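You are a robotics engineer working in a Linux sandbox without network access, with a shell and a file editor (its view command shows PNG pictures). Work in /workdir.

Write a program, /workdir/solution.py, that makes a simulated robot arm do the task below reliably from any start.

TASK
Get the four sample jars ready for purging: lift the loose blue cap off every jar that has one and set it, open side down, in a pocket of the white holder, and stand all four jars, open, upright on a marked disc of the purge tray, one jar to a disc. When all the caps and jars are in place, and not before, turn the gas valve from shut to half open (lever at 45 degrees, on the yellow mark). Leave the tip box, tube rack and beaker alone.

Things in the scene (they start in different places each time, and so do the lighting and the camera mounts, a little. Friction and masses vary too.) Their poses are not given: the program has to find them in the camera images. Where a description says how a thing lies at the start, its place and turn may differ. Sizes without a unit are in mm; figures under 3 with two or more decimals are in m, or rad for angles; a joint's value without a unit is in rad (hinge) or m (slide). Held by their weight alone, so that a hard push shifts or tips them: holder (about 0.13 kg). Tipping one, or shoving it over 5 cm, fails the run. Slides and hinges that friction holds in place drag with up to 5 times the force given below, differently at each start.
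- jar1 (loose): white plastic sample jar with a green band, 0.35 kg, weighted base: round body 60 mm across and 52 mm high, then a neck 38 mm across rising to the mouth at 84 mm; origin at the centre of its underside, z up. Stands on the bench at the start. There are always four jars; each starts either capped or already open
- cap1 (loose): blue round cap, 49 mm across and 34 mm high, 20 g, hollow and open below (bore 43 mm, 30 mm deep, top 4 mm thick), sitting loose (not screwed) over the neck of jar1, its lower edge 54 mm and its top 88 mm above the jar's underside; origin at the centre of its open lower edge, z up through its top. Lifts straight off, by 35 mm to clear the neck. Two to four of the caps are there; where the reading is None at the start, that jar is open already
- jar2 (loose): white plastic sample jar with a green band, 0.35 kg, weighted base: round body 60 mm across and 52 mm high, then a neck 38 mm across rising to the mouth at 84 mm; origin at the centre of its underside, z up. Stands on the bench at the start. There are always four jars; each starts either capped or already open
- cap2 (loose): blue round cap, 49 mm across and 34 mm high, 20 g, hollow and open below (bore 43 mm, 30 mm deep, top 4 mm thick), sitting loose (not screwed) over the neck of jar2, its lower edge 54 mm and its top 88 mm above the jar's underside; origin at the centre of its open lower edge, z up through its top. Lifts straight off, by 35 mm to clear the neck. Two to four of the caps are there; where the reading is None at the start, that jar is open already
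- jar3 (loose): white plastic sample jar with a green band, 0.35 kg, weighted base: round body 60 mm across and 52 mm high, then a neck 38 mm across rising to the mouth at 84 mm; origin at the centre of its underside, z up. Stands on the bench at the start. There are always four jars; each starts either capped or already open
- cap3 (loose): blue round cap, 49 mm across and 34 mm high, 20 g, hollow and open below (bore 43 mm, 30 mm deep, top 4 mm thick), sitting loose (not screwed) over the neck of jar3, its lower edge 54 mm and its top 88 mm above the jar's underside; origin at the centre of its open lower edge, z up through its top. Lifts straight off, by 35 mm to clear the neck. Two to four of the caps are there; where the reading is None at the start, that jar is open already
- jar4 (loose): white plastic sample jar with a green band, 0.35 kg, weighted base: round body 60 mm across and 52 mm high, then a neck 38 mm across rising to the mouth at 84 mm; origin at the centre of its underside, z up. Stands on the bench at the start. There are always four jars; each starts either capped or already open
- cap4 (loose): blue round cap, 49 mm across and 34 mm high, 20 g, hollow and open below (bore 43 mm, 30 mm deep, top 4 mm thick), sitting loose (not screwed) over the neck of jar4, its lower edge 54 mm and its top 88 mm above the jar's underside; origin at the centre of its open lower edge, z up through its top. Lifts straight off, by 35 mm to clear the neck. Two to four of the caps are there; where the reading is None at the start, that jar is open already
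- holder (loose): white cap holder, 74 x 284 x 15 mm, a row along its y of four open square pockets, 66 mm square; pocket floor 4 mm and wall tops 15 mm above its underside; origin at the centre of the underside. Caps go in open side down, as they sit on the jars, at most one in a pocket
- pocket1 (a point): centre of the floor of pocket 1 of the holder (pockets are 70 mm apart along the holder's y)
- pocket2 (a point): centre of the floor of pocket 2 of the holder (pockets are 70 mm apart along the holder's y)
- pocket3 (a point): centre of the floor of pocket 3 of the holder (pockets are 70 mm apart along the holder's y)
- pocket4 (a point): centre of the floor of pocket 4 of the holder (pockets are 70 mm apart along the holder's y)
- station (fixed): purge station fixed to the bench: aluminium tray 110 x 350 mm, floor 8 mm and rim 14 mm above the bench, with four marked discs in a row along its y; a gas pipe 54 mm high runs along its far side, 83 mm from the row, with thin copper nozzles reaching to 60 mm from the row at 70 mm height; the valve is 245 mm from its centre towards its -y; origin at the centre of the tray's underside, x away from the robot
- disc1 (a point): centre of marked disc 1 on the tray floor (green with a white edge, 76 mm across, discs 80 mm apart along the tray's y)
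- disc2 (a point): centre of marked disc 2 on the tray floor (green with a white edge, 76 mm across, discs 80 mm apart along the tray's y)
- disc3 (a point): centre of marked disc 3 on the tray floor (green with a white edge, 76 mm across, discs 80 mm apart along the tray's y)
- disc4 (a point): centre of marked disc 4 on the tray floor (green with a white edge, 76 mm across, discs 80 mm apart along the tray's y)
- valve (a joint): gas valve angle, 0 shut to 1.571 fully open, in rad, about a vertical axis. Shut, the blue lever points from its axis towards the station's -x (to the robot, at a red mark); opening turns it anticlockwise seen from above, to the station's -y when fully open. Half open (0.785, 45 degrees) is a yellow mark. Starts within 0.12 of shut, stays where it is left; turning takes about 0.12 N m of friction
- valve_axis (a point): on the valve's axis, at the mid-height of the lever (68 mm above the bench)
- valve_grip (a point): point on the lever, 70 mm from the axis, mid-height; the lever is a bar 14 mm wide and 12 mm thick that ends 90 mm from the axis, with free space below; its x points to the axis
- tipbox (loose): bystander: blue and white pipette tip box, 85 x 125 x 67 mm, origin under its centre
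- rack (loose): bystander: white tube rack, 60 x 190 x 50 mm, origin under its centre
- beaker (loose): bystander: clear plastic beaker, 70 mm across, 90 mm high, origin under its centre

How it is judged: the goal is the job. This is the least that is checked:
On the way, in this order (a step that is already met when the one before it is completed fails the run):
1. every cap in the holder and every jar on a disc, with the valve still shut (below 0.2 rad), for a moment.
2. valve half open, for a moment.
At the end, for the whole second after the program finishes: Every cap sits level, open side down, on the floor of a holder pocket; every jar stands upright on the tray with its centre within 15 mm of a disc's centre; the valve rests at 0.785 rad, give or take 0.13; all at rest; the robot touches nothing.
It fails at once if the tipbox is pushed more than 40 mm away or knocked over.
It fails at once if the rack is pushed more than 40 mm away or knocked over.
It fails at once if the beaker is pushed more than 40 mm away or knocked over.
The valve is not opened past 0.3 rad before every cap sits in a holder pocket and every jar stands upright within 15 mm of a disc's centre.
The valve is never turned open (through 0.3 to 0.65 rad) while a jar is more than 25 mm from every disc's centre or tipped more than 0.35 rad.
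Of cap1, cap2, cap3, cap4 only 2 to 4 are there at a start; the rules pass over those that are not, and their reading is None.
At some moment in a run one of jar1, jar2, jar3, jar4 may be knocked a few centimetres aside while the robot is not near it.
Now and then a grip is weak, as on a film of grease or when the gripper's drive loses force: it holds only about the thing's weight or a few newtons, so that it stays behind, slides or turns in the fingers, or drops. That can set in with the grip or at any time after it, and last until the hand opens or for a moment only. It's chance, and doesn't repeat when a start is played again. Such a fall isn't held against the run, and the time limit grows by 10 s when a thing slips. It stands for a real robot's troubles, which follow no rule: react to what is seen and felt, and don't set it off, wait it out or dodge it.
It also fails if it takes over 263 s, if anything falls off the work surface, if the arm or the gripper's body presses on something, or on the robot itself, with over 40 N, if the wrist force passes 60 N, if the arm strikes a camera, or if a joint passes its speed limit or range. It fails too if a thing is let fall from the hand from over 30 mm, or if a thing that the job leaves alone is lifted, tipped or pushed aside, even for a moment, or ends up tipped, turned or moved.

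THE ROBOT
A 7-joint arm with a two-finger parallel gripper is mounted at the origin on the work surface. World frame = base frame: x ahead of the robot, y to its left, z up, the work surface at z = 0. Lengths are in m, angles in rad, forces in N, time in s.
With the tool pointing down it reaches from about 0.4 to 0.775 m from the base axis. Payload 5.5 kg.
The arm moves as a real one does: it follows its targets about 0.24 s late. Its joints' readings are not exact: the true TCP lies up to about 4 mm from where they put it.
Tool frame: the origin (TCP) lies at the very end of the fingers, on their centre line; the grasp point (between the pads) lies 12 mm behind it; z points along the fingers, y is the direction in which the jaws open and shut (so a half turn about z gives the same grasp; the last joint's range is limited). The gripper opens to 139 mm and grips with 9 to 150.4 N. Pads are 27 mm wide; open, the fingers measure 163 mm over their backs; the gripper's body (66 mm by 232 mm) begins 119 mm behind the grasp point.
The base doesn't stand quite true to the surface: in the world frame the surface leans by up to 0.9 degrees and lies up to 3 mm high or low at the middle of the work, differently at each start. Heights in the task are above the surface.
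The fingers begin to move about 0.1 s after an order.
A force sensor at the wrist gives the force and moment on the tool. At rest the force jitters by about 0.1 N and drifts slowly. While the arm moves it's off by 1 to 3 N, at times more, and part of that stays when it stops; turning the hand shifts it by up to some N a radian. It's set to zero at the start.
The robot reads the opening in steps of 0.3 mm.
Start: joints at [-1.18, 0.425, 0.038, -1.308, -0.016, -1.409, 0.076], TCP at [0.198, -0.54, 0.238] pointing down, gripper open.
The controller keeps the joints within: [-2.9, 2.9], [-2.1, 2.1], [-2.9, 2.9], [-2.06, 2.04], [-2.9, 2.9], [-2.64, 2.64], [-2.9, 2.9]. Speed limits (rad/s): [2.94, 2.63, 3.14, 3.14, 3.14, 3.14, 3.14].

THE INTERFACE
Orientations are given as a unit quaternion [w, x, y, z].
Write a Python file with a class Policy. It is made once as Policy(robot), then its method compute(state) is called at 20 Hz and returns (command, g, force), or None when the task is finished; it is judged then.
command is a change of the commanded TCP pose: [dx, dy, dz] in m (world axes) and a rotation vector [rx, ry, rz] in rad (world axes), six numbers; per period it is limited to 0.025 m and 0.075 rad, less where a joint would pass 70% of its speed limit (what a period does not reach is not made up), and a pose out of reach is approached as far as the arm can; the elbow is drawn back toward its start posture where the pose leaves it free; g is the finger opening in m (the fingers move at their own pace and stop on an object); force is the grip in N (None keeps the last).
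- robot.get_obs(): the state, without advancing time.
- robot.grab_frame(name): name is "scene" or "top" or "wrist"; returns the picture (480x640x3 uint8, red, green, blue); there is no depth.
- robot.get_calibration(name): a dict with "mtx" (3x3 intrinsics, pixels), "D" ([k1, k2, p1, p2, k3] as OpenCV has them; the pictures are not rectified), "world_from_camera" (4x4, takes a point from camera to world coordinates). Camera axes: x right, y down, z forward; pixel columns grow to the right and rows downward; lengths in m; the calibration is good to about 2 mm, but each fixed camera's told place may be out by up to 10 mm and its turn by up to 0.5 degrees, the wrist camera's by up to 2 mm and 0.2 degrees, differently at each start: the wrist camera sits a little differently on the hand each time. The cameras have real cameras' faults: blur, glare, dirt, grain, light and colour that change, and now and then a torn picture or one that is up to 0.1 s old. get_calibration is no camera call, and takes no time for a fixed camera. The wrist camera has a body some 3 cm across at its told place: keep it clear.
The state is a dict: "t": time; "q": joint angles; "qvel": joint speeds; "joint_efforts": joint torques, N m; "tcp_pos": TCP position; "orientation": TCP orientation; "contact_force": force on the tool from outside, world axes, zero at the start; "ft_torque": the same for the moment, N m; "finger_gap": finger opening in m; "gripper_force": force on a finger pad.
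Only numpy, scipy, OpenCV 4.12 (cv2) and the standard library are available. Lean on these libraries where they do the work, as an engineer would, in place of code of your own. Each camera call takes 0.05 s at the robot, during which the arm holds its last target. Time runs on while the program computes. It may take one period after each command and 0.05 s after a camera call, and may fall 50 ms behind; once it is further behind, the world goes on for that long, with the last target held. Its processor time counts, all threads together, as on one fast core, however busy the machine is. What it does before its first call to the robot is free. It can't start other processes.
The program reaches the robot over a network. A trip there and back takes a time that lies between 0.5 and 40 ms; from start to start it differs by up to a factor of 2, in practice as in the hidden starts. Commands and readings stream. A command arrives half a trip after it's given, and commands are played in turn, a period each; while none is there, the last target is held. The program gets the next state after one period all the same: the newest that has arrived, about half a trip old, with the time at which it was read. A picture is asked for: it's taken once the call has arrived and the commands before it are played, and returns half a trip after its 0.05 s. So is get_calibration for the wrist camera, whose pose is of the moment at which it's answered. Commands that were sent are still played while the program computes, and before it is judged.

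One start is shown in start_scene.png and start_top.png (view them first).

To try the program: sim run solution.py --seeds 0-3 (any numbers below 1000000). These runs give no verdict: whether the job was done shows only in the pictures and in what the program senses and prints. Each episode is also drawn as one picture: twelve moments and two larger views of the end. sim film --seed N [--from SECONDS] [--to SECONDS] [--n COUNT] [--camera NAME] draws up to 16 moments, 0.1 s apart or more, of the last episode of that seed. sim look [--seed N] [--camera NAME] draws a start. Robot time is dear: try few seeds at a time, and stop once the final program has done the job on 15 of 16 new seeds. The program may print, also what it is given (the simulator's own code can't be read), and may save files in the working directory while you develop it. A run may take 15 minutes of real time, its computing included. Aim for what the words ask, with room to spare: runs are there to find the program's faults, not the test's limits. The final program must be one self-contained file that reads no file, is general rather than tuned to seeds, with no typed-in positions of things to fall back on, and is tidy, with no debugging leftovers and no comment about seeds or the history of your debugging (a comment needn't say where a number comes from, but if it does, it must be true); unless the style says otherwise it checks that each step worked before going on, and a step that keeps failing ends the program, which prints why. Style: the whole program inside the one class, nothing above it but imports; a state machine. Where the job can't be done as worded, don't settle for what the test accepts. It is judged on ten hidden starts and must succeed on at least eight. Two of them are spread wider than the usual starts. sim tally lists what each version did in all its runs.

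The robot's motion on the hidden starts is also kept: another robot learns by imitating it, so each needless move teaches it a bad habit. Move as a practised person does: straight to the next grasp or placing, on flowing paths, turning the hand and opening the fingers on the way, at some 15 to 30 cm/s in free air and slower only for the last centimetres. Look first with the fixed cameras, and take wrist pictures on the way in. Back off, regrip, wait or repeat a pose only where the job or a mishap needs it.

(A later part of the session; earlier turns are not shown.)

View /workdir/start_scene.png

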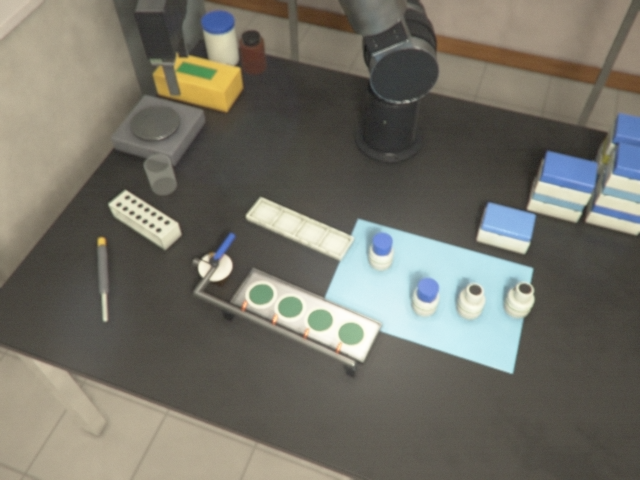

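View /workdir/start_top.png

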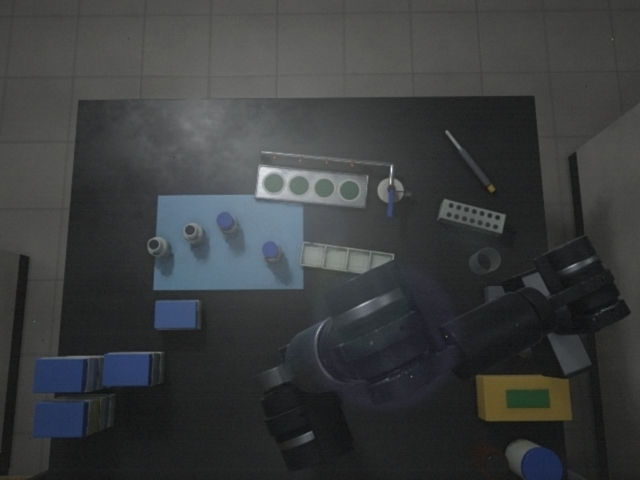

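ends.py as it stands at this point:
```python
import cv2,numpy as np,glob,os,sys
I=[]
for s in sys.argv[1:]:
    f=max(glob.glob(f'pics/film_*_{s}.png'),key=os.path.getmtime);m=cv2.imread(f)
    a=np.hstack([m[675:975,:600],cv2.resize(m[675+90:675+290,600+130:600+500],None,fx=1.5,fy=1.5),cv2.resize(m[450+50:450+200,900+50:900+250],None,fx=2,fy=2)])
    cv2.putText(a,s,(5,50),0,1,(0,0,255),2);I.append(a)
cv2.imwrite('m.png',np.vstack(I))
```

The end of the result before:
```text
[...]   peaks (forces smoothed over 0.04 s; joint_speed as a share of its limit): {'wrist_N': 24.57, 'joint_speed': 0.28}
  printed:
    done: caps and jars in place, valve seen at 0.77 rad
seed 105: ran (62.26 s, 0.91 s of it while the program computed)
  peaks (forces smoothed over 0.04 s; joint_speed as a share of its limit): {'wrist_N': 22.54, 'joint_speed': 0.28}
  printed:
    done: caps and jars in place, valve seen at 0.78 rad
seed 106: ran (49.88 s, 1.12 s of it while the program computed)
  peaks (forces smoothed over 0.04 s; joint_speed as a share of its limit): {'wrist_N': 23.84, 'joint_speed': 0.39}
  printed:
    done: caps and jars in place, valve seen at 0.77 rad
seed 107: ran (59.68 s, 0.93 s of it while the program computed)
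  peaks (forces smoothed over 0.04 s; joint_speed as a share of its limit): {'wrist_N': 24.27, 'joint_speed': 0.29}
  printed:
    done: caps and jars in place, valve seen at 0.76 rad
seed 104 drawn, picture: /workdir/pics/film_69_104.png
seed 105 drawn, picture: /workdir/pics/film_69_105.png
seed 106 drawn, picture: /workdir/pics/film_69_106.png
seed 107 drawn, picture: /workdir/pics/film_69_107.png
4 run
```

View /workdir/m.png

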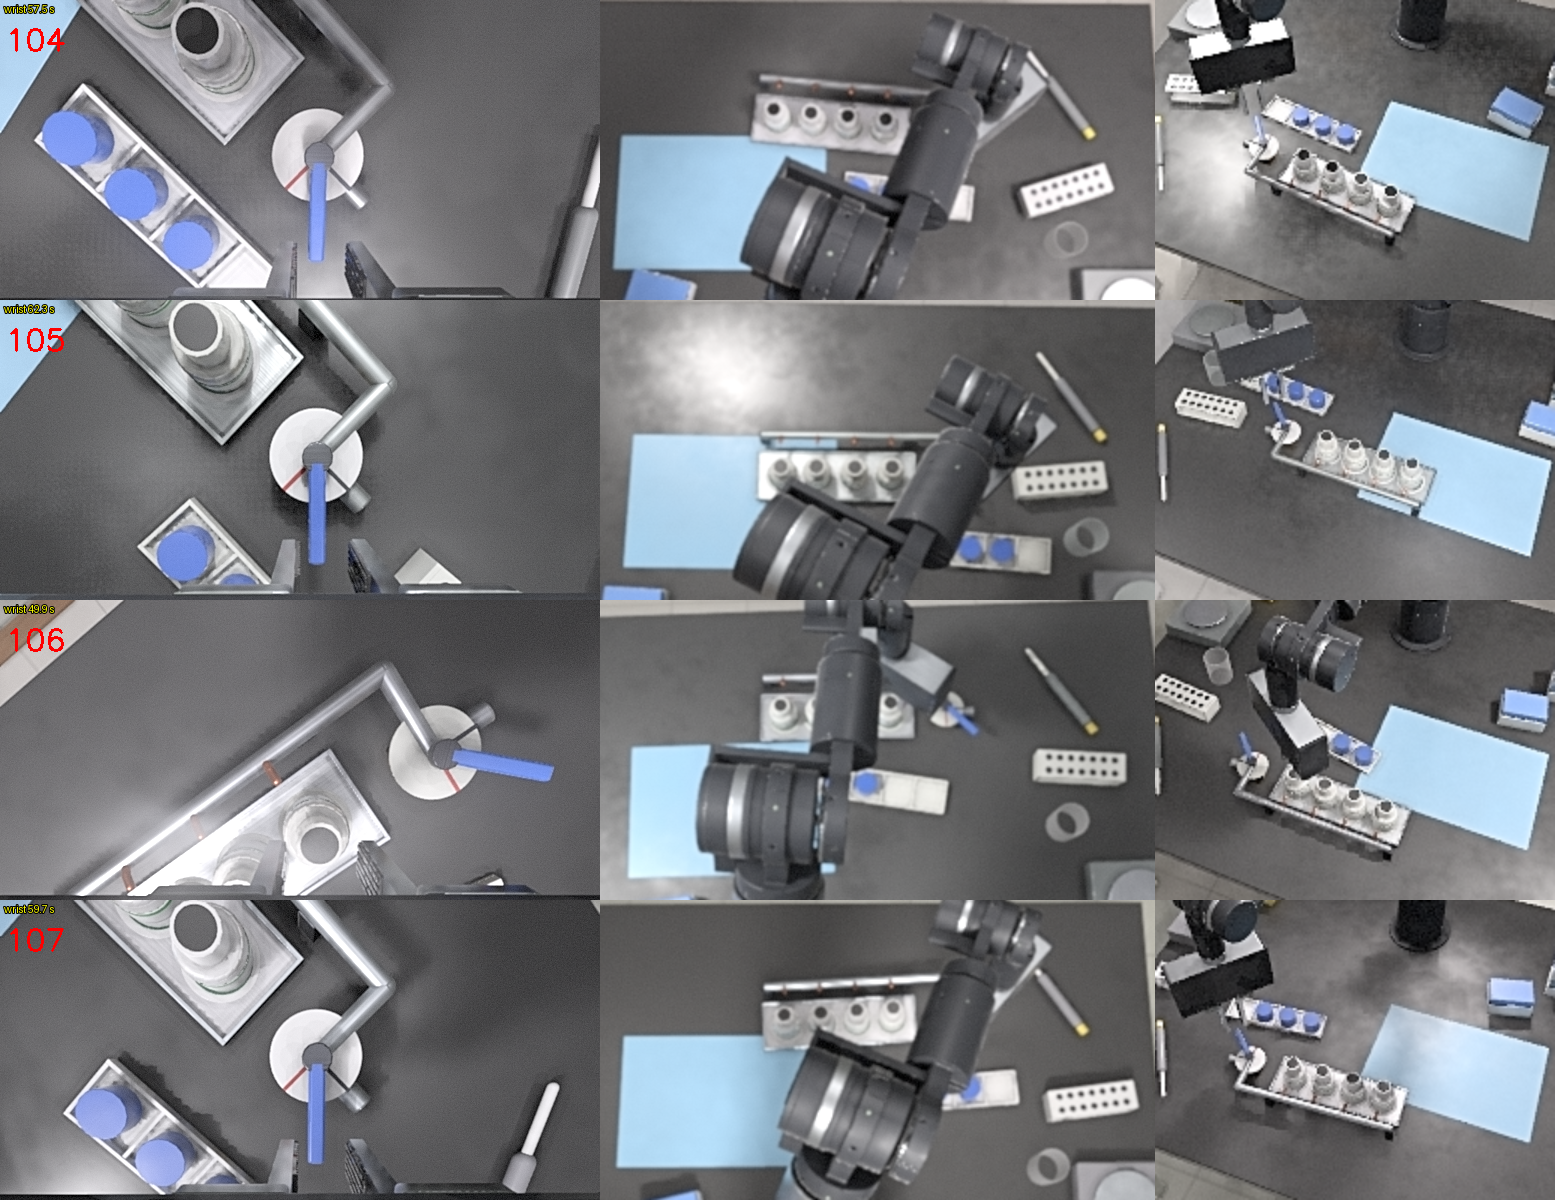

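```bash
cd /workdir && sim film --seed 106 --from 36 --to 49.8 --n 16 --camera scene
```

```text
picture: /workdir/pics/part_1_106.png
```

View /workdir/pics/part_1_106.png

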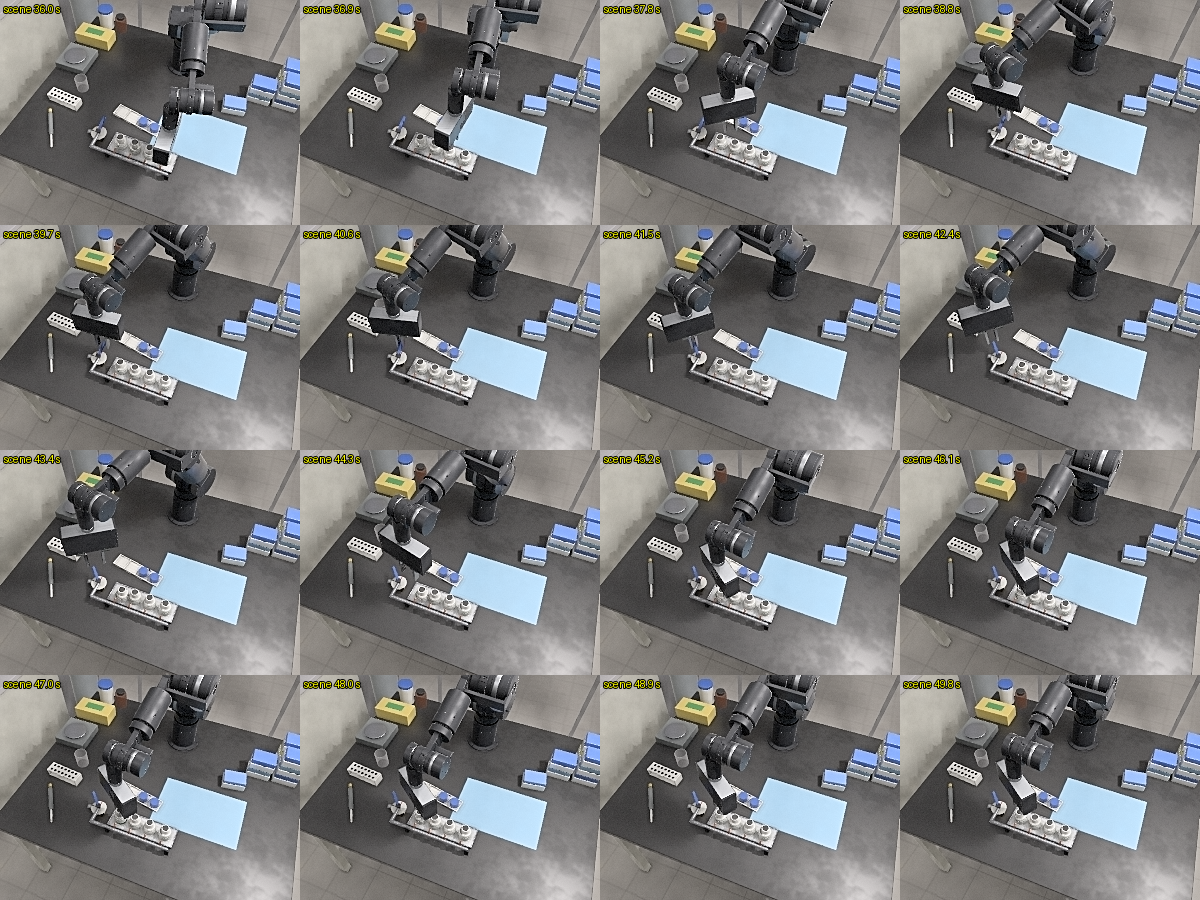

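```bash
cd /workdir && sim film --seed 106 --from 37 --to 46 --n 16 --camera wrist; python3 - <<'E'
import cv2,numpy as np
m=cv2.imread('pics/part_1_106.png')
T=[cv2.resize(m[r*225+115:r*225+180,c*300+85:c*300+185],None,fx=4,fy=4,interpolation=cv2.INTER_CUBIC) for r in range(4) for c in range(4)]
cv2.imwrite('m.png',np.vstack([np.hstack(T[i*4:i*4+4]) for i in range(4)]))
E
```

View /workdir/m.png

View /workdir/pics/part_2_106.png

```text
picture: /workdir/pics/part_2_106.png
```

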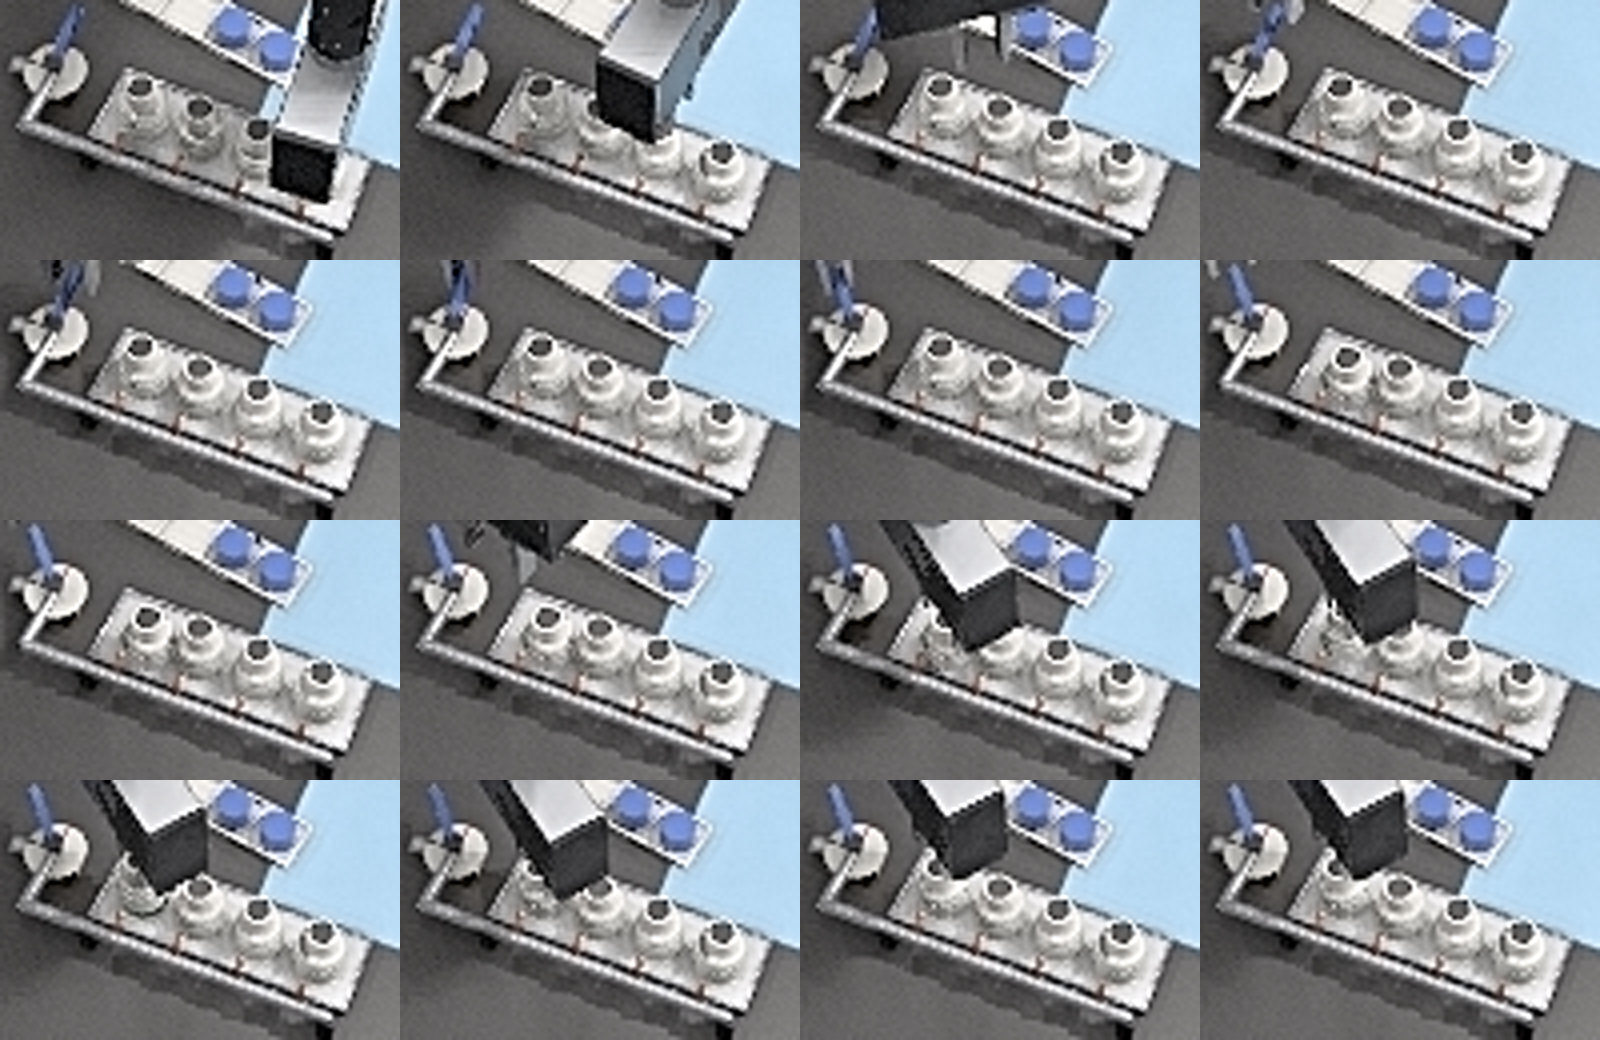

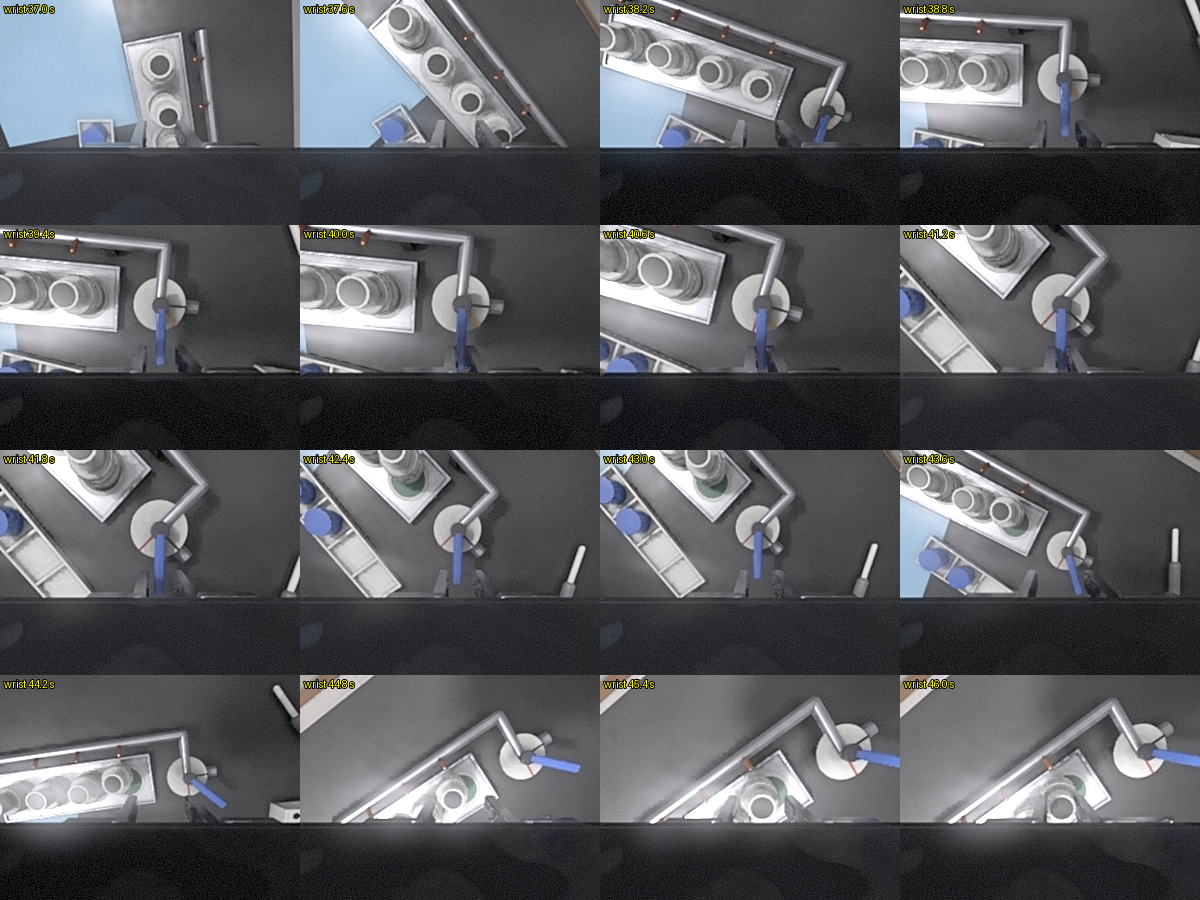

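```bash
cd /workdir && sim run solution.py --seeds 108-111 && python3 ends.py 108 109 110 111
```

View /workdir/m.png

```text
seed 108: ran (61.88 s, 0.99 s of it while the program computed)
  peaks (forces smoothed over 0.04 s; joint_speed as a share of its limit): {'wrist_N': 23.67, 'joint_speed': 0.3}
  printed:
    the cap at [0.46 0.18] slipped out of the fingers
    the cap may be standing on a wall of the holder: looking again
    done: caps and jars in place, valve seen at 0.76 rad
seed 109: ran (58.41 s, 1.02 s of it while the program computed)
  peaks (forces smoothed over 0.04 s; joint_speed as a share of its limit): {'wrist_N': 27.52, 'joint_speed': 0.32}
  printed:
    the jar at [0.52 0.28] slipped out of the fingers
    done: caps and jars in place, valve seen at 0.77 rad
seed 110: ran (64.73 s, 1.12 s of it while the program computed)
  peaks (forces smoothed over 0.04 s; joint_speed as a share of its limit): {'wrist_N': 26.17, 'joint_speed': 0.34}
  printed:
    done: caps and jars in place, valve seen at 0.75 rad
seed 111: ran (47.46 s, 0.95 s of it while the program computed)
  peaks (forces smoothed over 0.04 s; joint_speed as a share of its limit): {'wrist_N': 22.97, 'joint_speed': 0.29}
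  printed:
    done: caps and jars in place, valve seen at 0.76 rad
seed 108 drawn, picture: /workdir/pics/film_73_108.png
seed 109 drawn, picture: /workdir/pics/film_73_109.png
seed 110 drawn, picture: /workdir/pics/film_73_110.png
seed 111 drawn, picture: /workdir/pics/film_73_111.png
4 run
```

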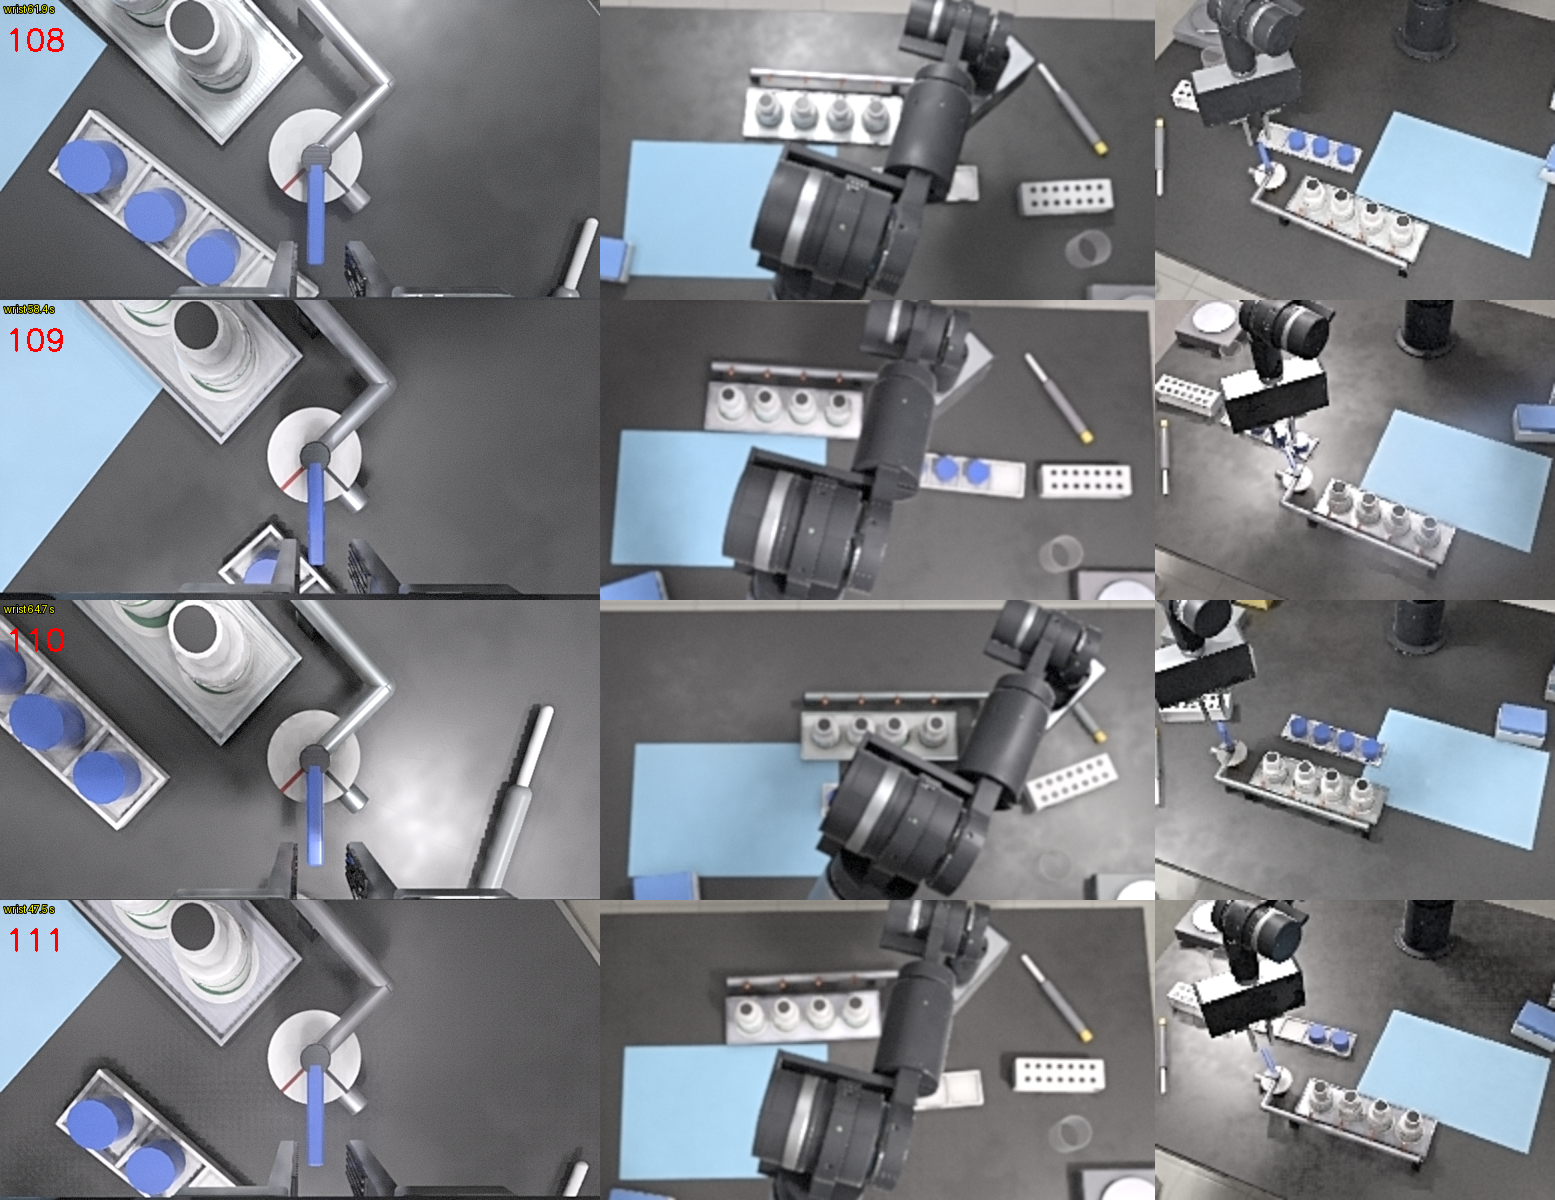

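```bash
cd /workdir && sim film --seed 110 --from 48 --to 64.5 --n 16 --camera wrist; sim film --seed 108 --from 2 --to 24 --n 16 --camera wrist;  sim film --seed 110 --from 64.4 --to 64.6 --n 1 --camera scene
```

```text
picture: /workdir/pics/part_3_110.png
picture: /workdir/pics/part_4_108.png
picture: /workdir/pics/part_5_110.png
```

View /workdir/pics/part_3_110.png

View /workdir/pics/part_4_108.png

View /workdir/pics/part_5_110.png

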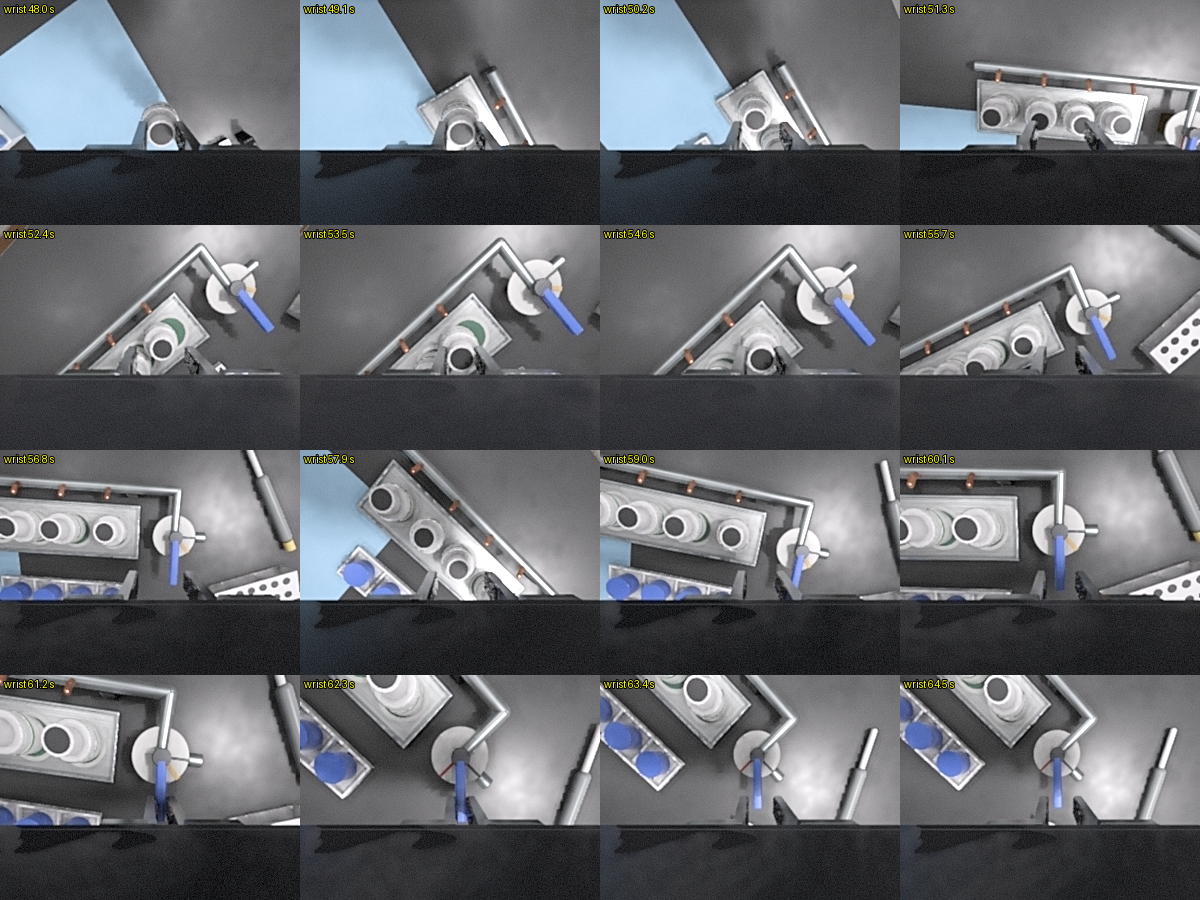

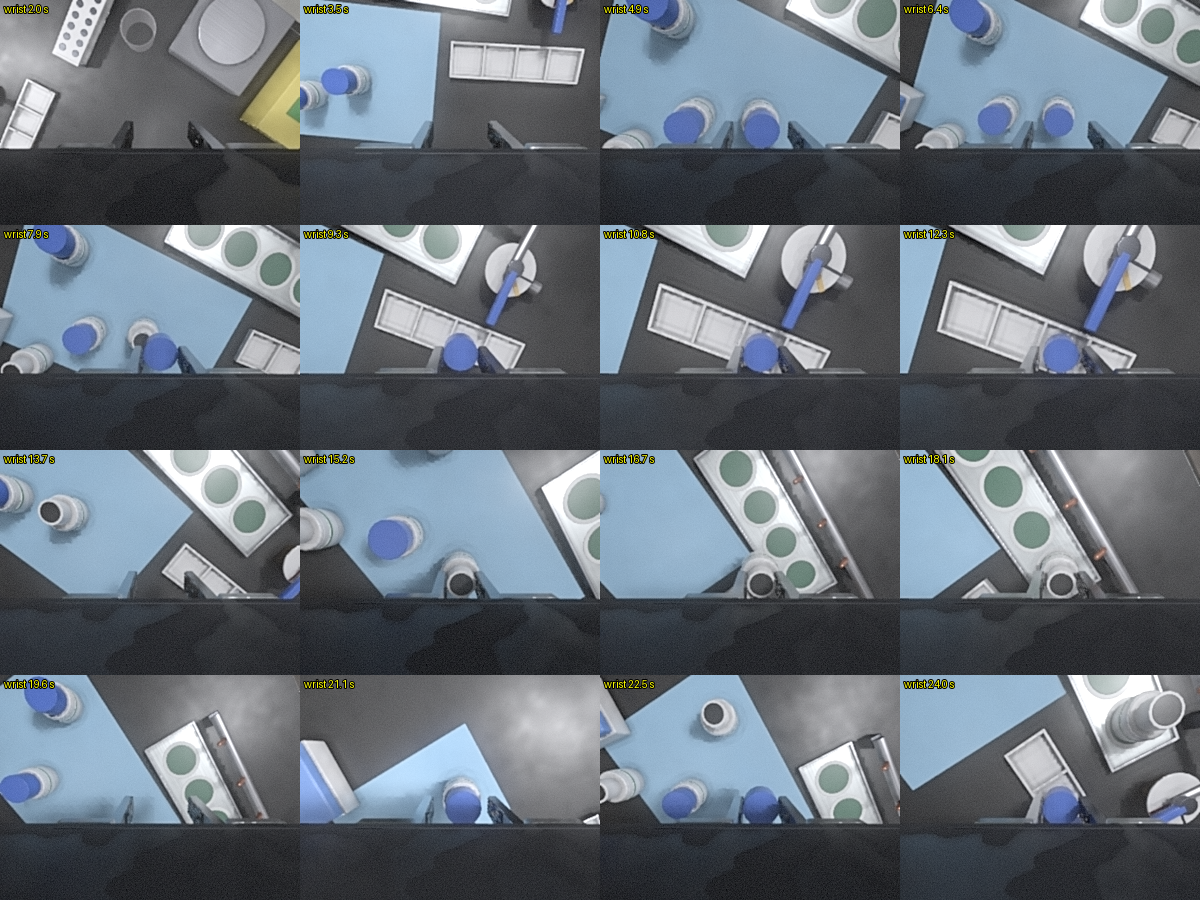

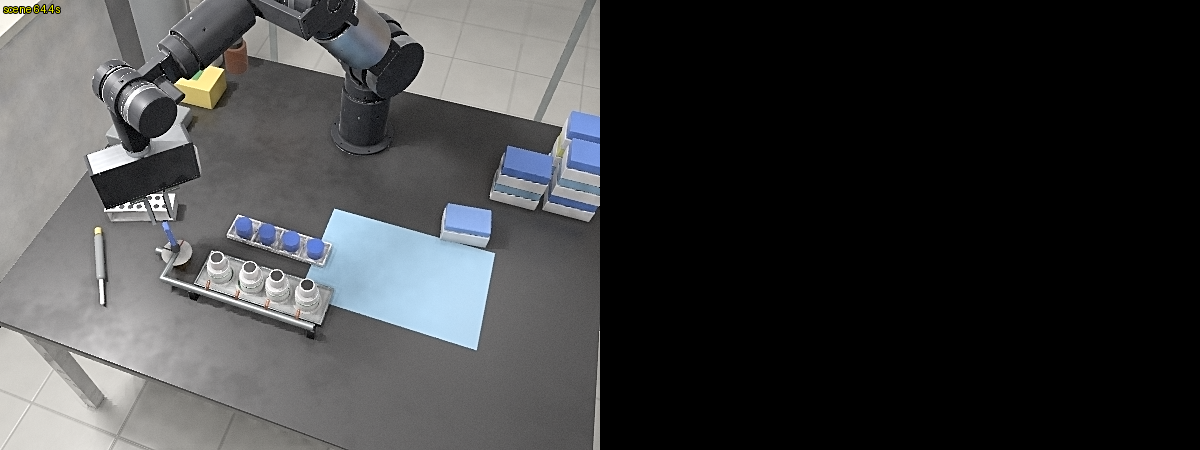

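```bash
cd /workdir && sim run solution.py --seeds 112-115 && python3 ends.py 112 113 114 115
```

View /workdir/m.png

```text
seed 112: ran (62.58 s, 0.96 s of it while the program computed)
  peaks (forces smoothed over 0.04 s; joint_speed as a share of its limit): {'wrist_N': 26.99, 'joint_speed': 0.28}
  printed:
    done: caps and jars in place, valve left (not seen) at 0.76 rad
seed 113: ran (54.4 s, 1.12 s of it while the program computed)
  peaks (forces smoothed over 0.04 s; joint_speed as a share of its limit): {'wrist_N': 25.89, 'joint_speed': 0.27}
  printed:
    the jar at [0.41 0.29] slipped out of the fingers
    done: caps and jars in place, valve seen at 0.76 rad
seed 114: ran (55.17 s, 1.25 s of it while the program computed)
  peaks (forces smoothed over 0.04 s; joint_speed as a share of its limit): {'wrist_N': 24.06, 'joint_speed': 0.29}
  printed:
    done: caps and jars in place, valve seen at 0.76 rad
seed 115: ran (63.02 s, 1.1 s of it while the program computed)
  peaks (forces smoothed over 0.04 s; joint_speed as a share of its limit): {'wrist_N': 23.85, 'joint_speed': 0.28}
  printed:
    done: caps and jars in place, valve seen at 0.77 rad
seed 112 drawn, picture: /workdir/pics/film_77_112.png
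seed 113 drawn, picture: /workdir/pics/film_77_113.png
seed 114 drawn, picture: /workdir/pics/film_77_114.png
seed 115 drawn, picture: /workdir/pics/film_77_115.png
4 run
```

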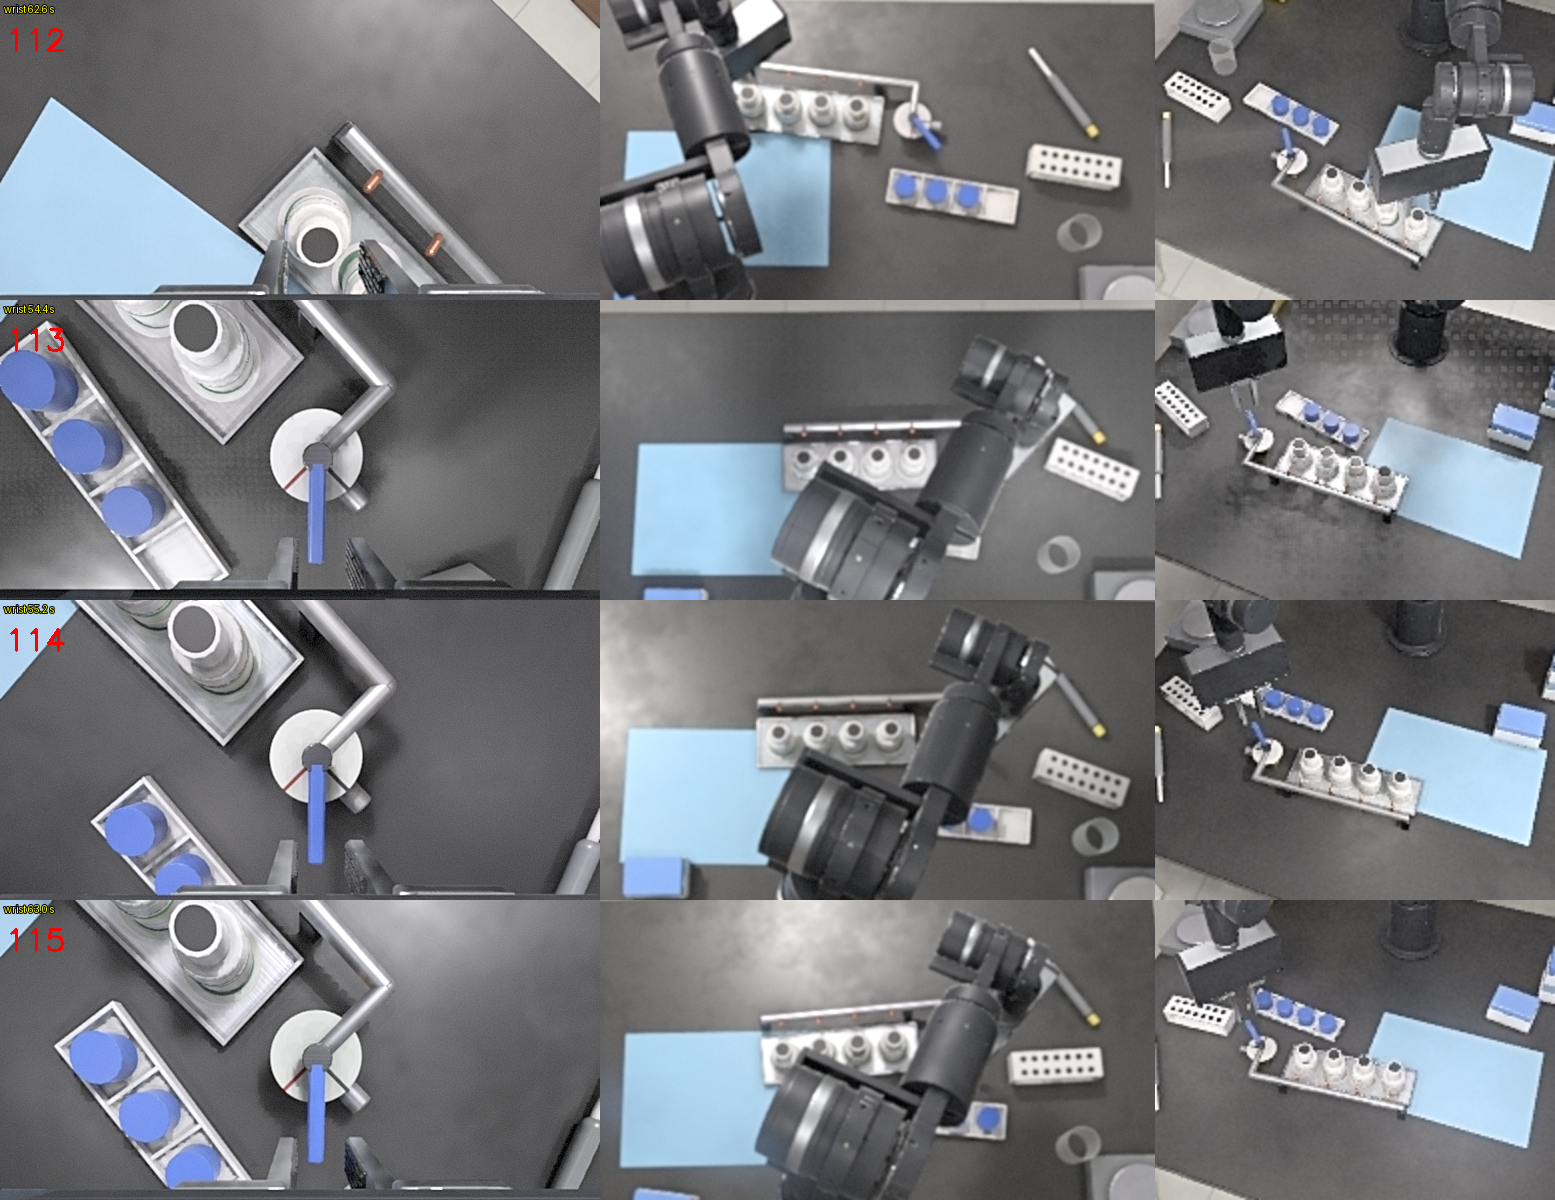

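```bash
cd /workdir && f=$(sim film --seed 112 --from 49 --to 56.5 --n 16 --camera scene | grep -o '/work.*png'); python3 - $f <<'E'
import cv2,numpy as np,sys
m=cv2.imread(sys.argv[1])
T=[]
for r in range(4):
  for c in range(4):
    a=cv2.resize(m[r*225+105:r*225+190,c*300+85:c*300+205],None,fx=3.3,fy=3.3,interpolation=cv2.INTER_CUBIC)
    a[:16,:80]=m[r*225:r*225+16,c*300:c*300+80];T.append(a)
cv2.imwrite('m.png',np.vstack([np.hstack(T[i*4:i*4+4]) for i in range(4)]))
E
sim tally | tail -15
```

View /workdir/m.png

```text
versions 1-7: 31 runs
version 8, dev.py: 1 runs, on seeds 2; peak wrist force 22 N, highest fall 0 mm, largest shift of a thing to be left alone 0 mm
version 9, dev.py: 4 runs, on seeds 0-3; peak wrist force 26 N, highest fall 0 mm, largest shift of a thing to be left alone 0 mm
version 10, dev.py: 8 runs, on seeds 5-12; peak wrist force 29 N, highest fall 0 mm, largest shift of a thing to be left alone 0 mm
version 11, dev.py: 1 runs, on seeds 8; peak wrist force 23 N, highest fall 0 mm, largest shift of a thing to be left alone 0 mm
version 12, dev.py: 2 runs, on seeds 10-11; peak wrist force 27 N, highest fall 66 mm, largest shift of a thing to be left alone 0 mm
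version 13, dev.py: 2 runs, on seeds 10-11; peak wrist force 73 N, highest fall 74 mm, largest shift of a thing to be left alone 0 mm
version 14, dev.py: 2 runs, on seeds 10-11; peak wrist force 28 N, highest fall 83 mm, largest shift of a thing to be left alone 0 mm
version 15, dev.py: 4 runs, on seeds 24-27; peak wrist force 24 N, highest fall 79 mm, largest shift of a thing to be left alone 0 mm
version 16, dev.py: 4 runs, on seeds 24-27; peak wrist force 40 N, highest fall 86 mm, largest shift of a thing to be left alone 0 mm
version 17, dev.py: 1 runs, on seeds 10; peak wrist force 2 N, highest fall 0 mm, largest shift of a thing to be left alone 0 mm
version 18, dev.py: 1 runs, on seeds 25; peak wrist force 24 N, highest fall 65 mm, largest shift of a thing to be left alone 0 mm
version 19, solution.py as it stands: 16 runs, on seeds 100-115; peak wrist force 28 N, highest fall 0 mm, largest shift of a thing to be left alone 0 mm
```

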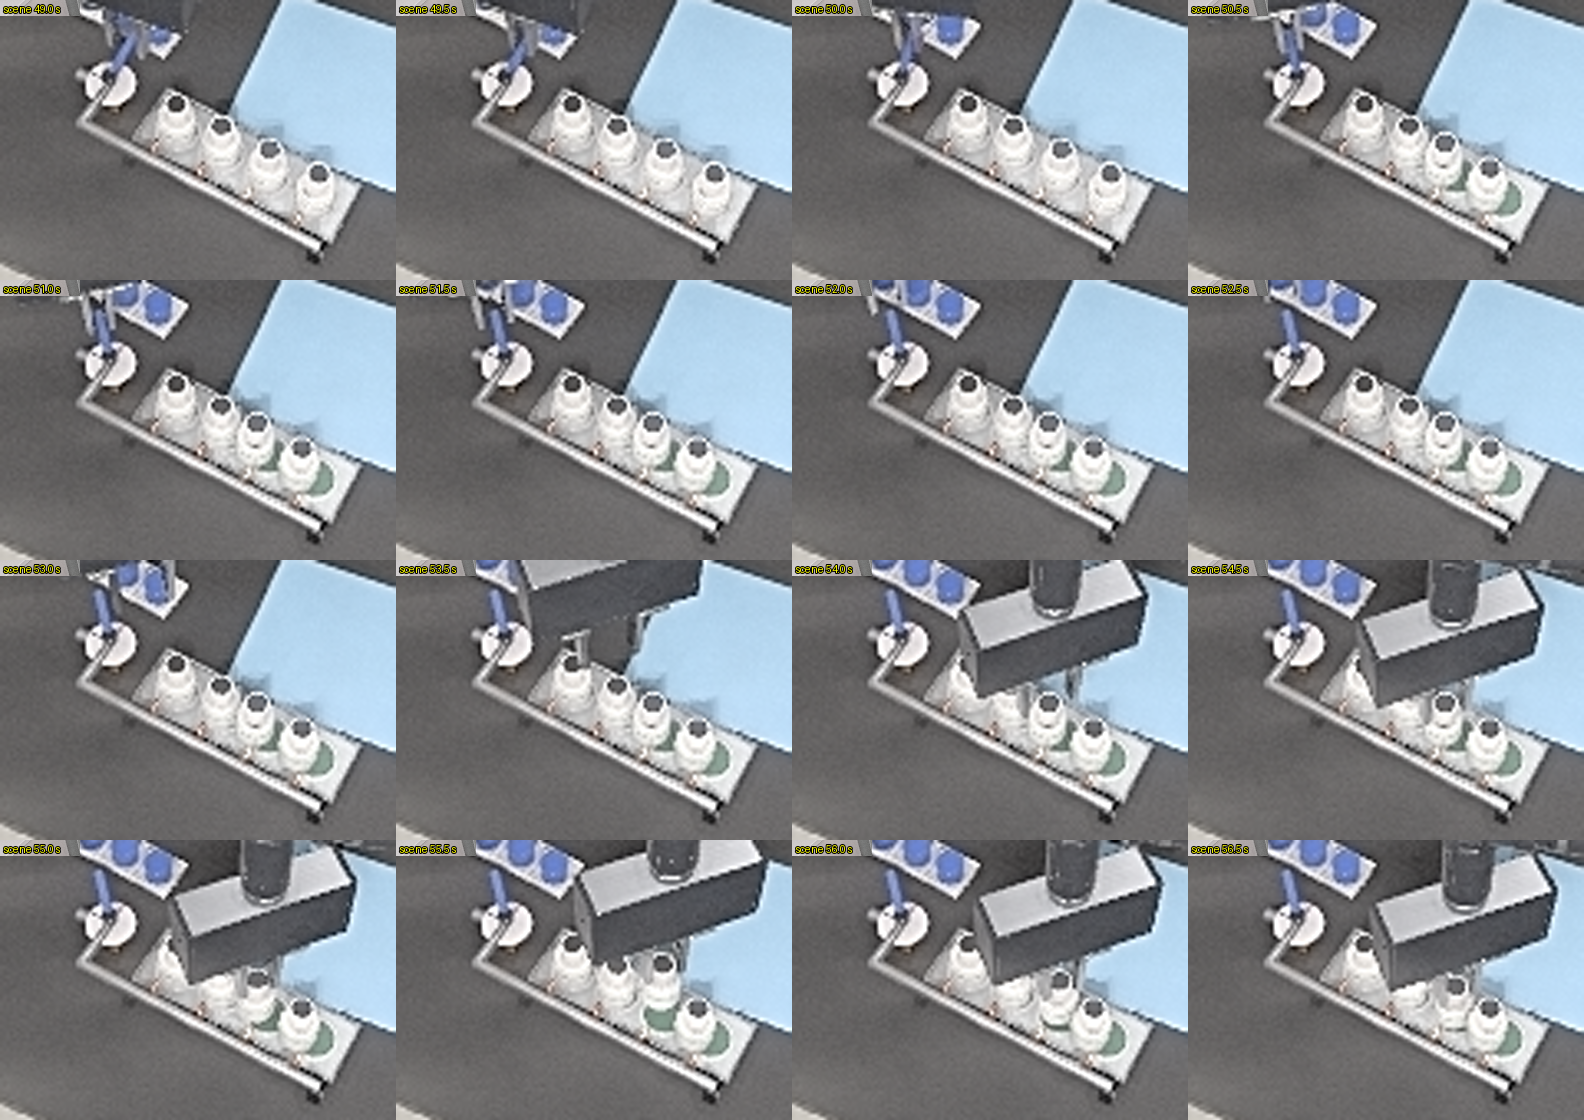

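```bash
cd /workdir && f=$(sim film --seed 112 --from 49.9 --to 50.6 --n 8 --camera scene | grep -o '/work.*png'); g=$(sim film --seed 112 --from 49.9 --to 50.6 --n 8 --camera wrist | grep -o '/work.*png'); python3 - $f $g <<'E'
import cv2,numpy as np,sys
m=cv2.imread(sys.argv[1]);w=cv2.imread(sys.argv[2]);print(m.shape,w.shape)
h,ww=(225,300) if m.shape[0]==450 else (300,400)
n=m.shape[1]//ww;k=ww/300
T=[]
for i in range(8):
    r,c=divmod(i,n)
    a=cv2.resize(m[r*h+int(105*k):r*h+int(190*k),c*ww+int(85*k):c*ww+int(205*k)],(400,283),interpolation=cv2.INTER_CUBIC)
    b=cv2.resize(w[r*h:r*h+int(150*k),c*ww:c*ww+ww],(400,200))
    T.append(np.vstack([b,a]))
cv2.imwrite('m.png',np.vstack([np.hstack(T[i*4:i*4+4]) for i in range(2)]))
E
```

View /workdir/m.png

```text
(900, 1200, 3) (900, 1200, 3)
```

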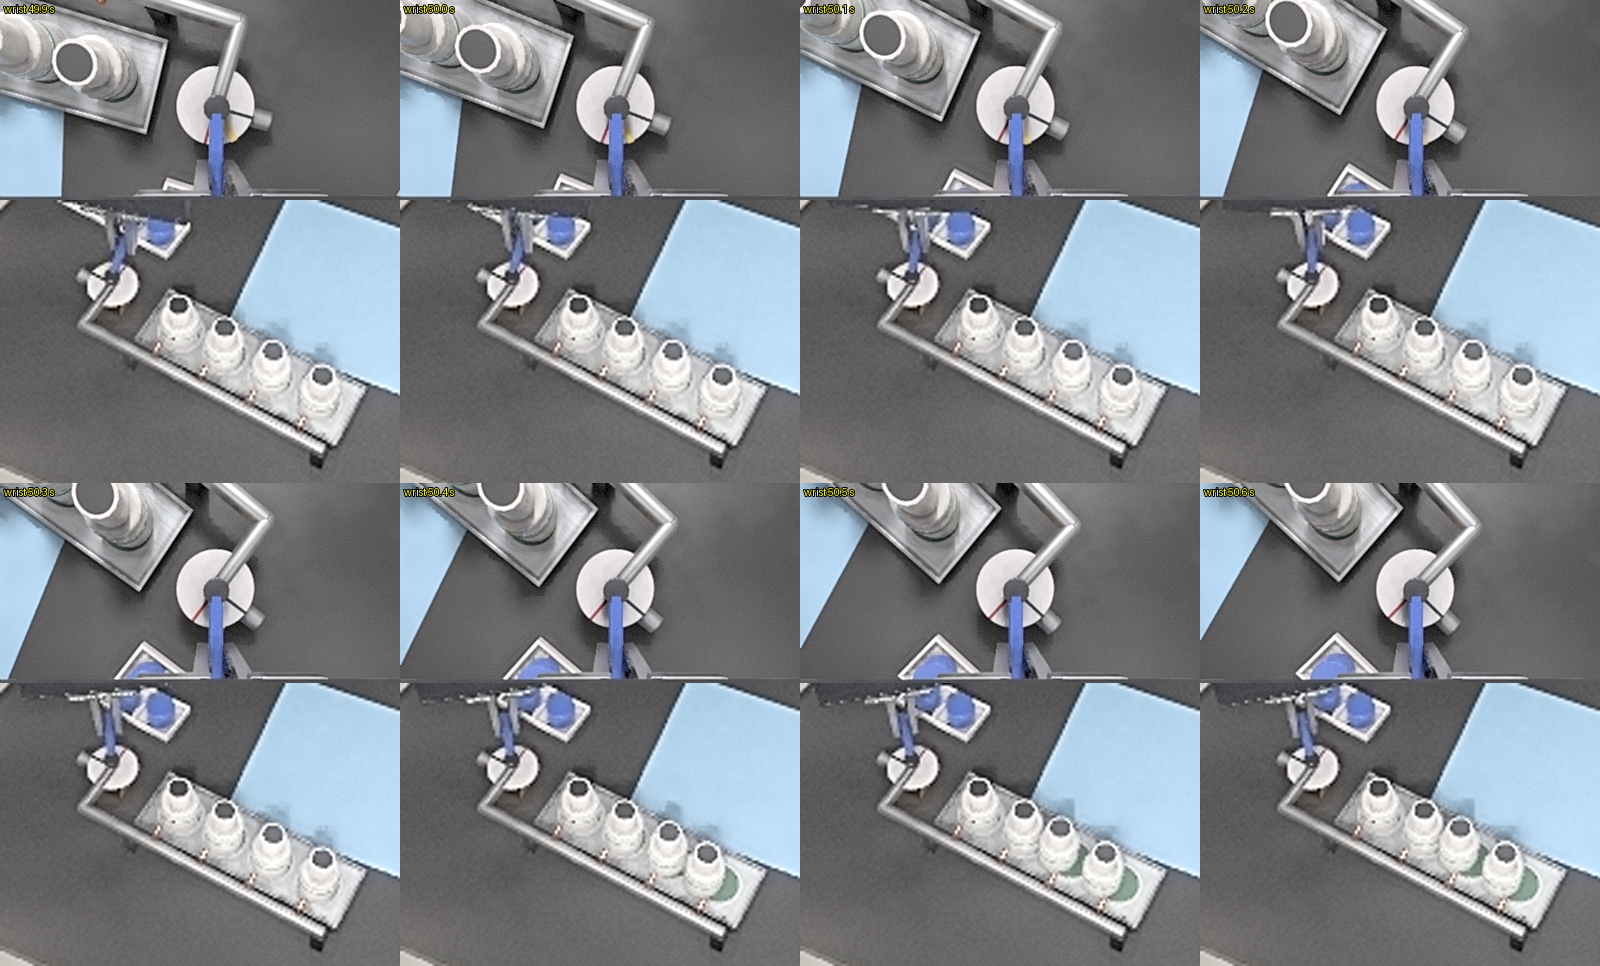

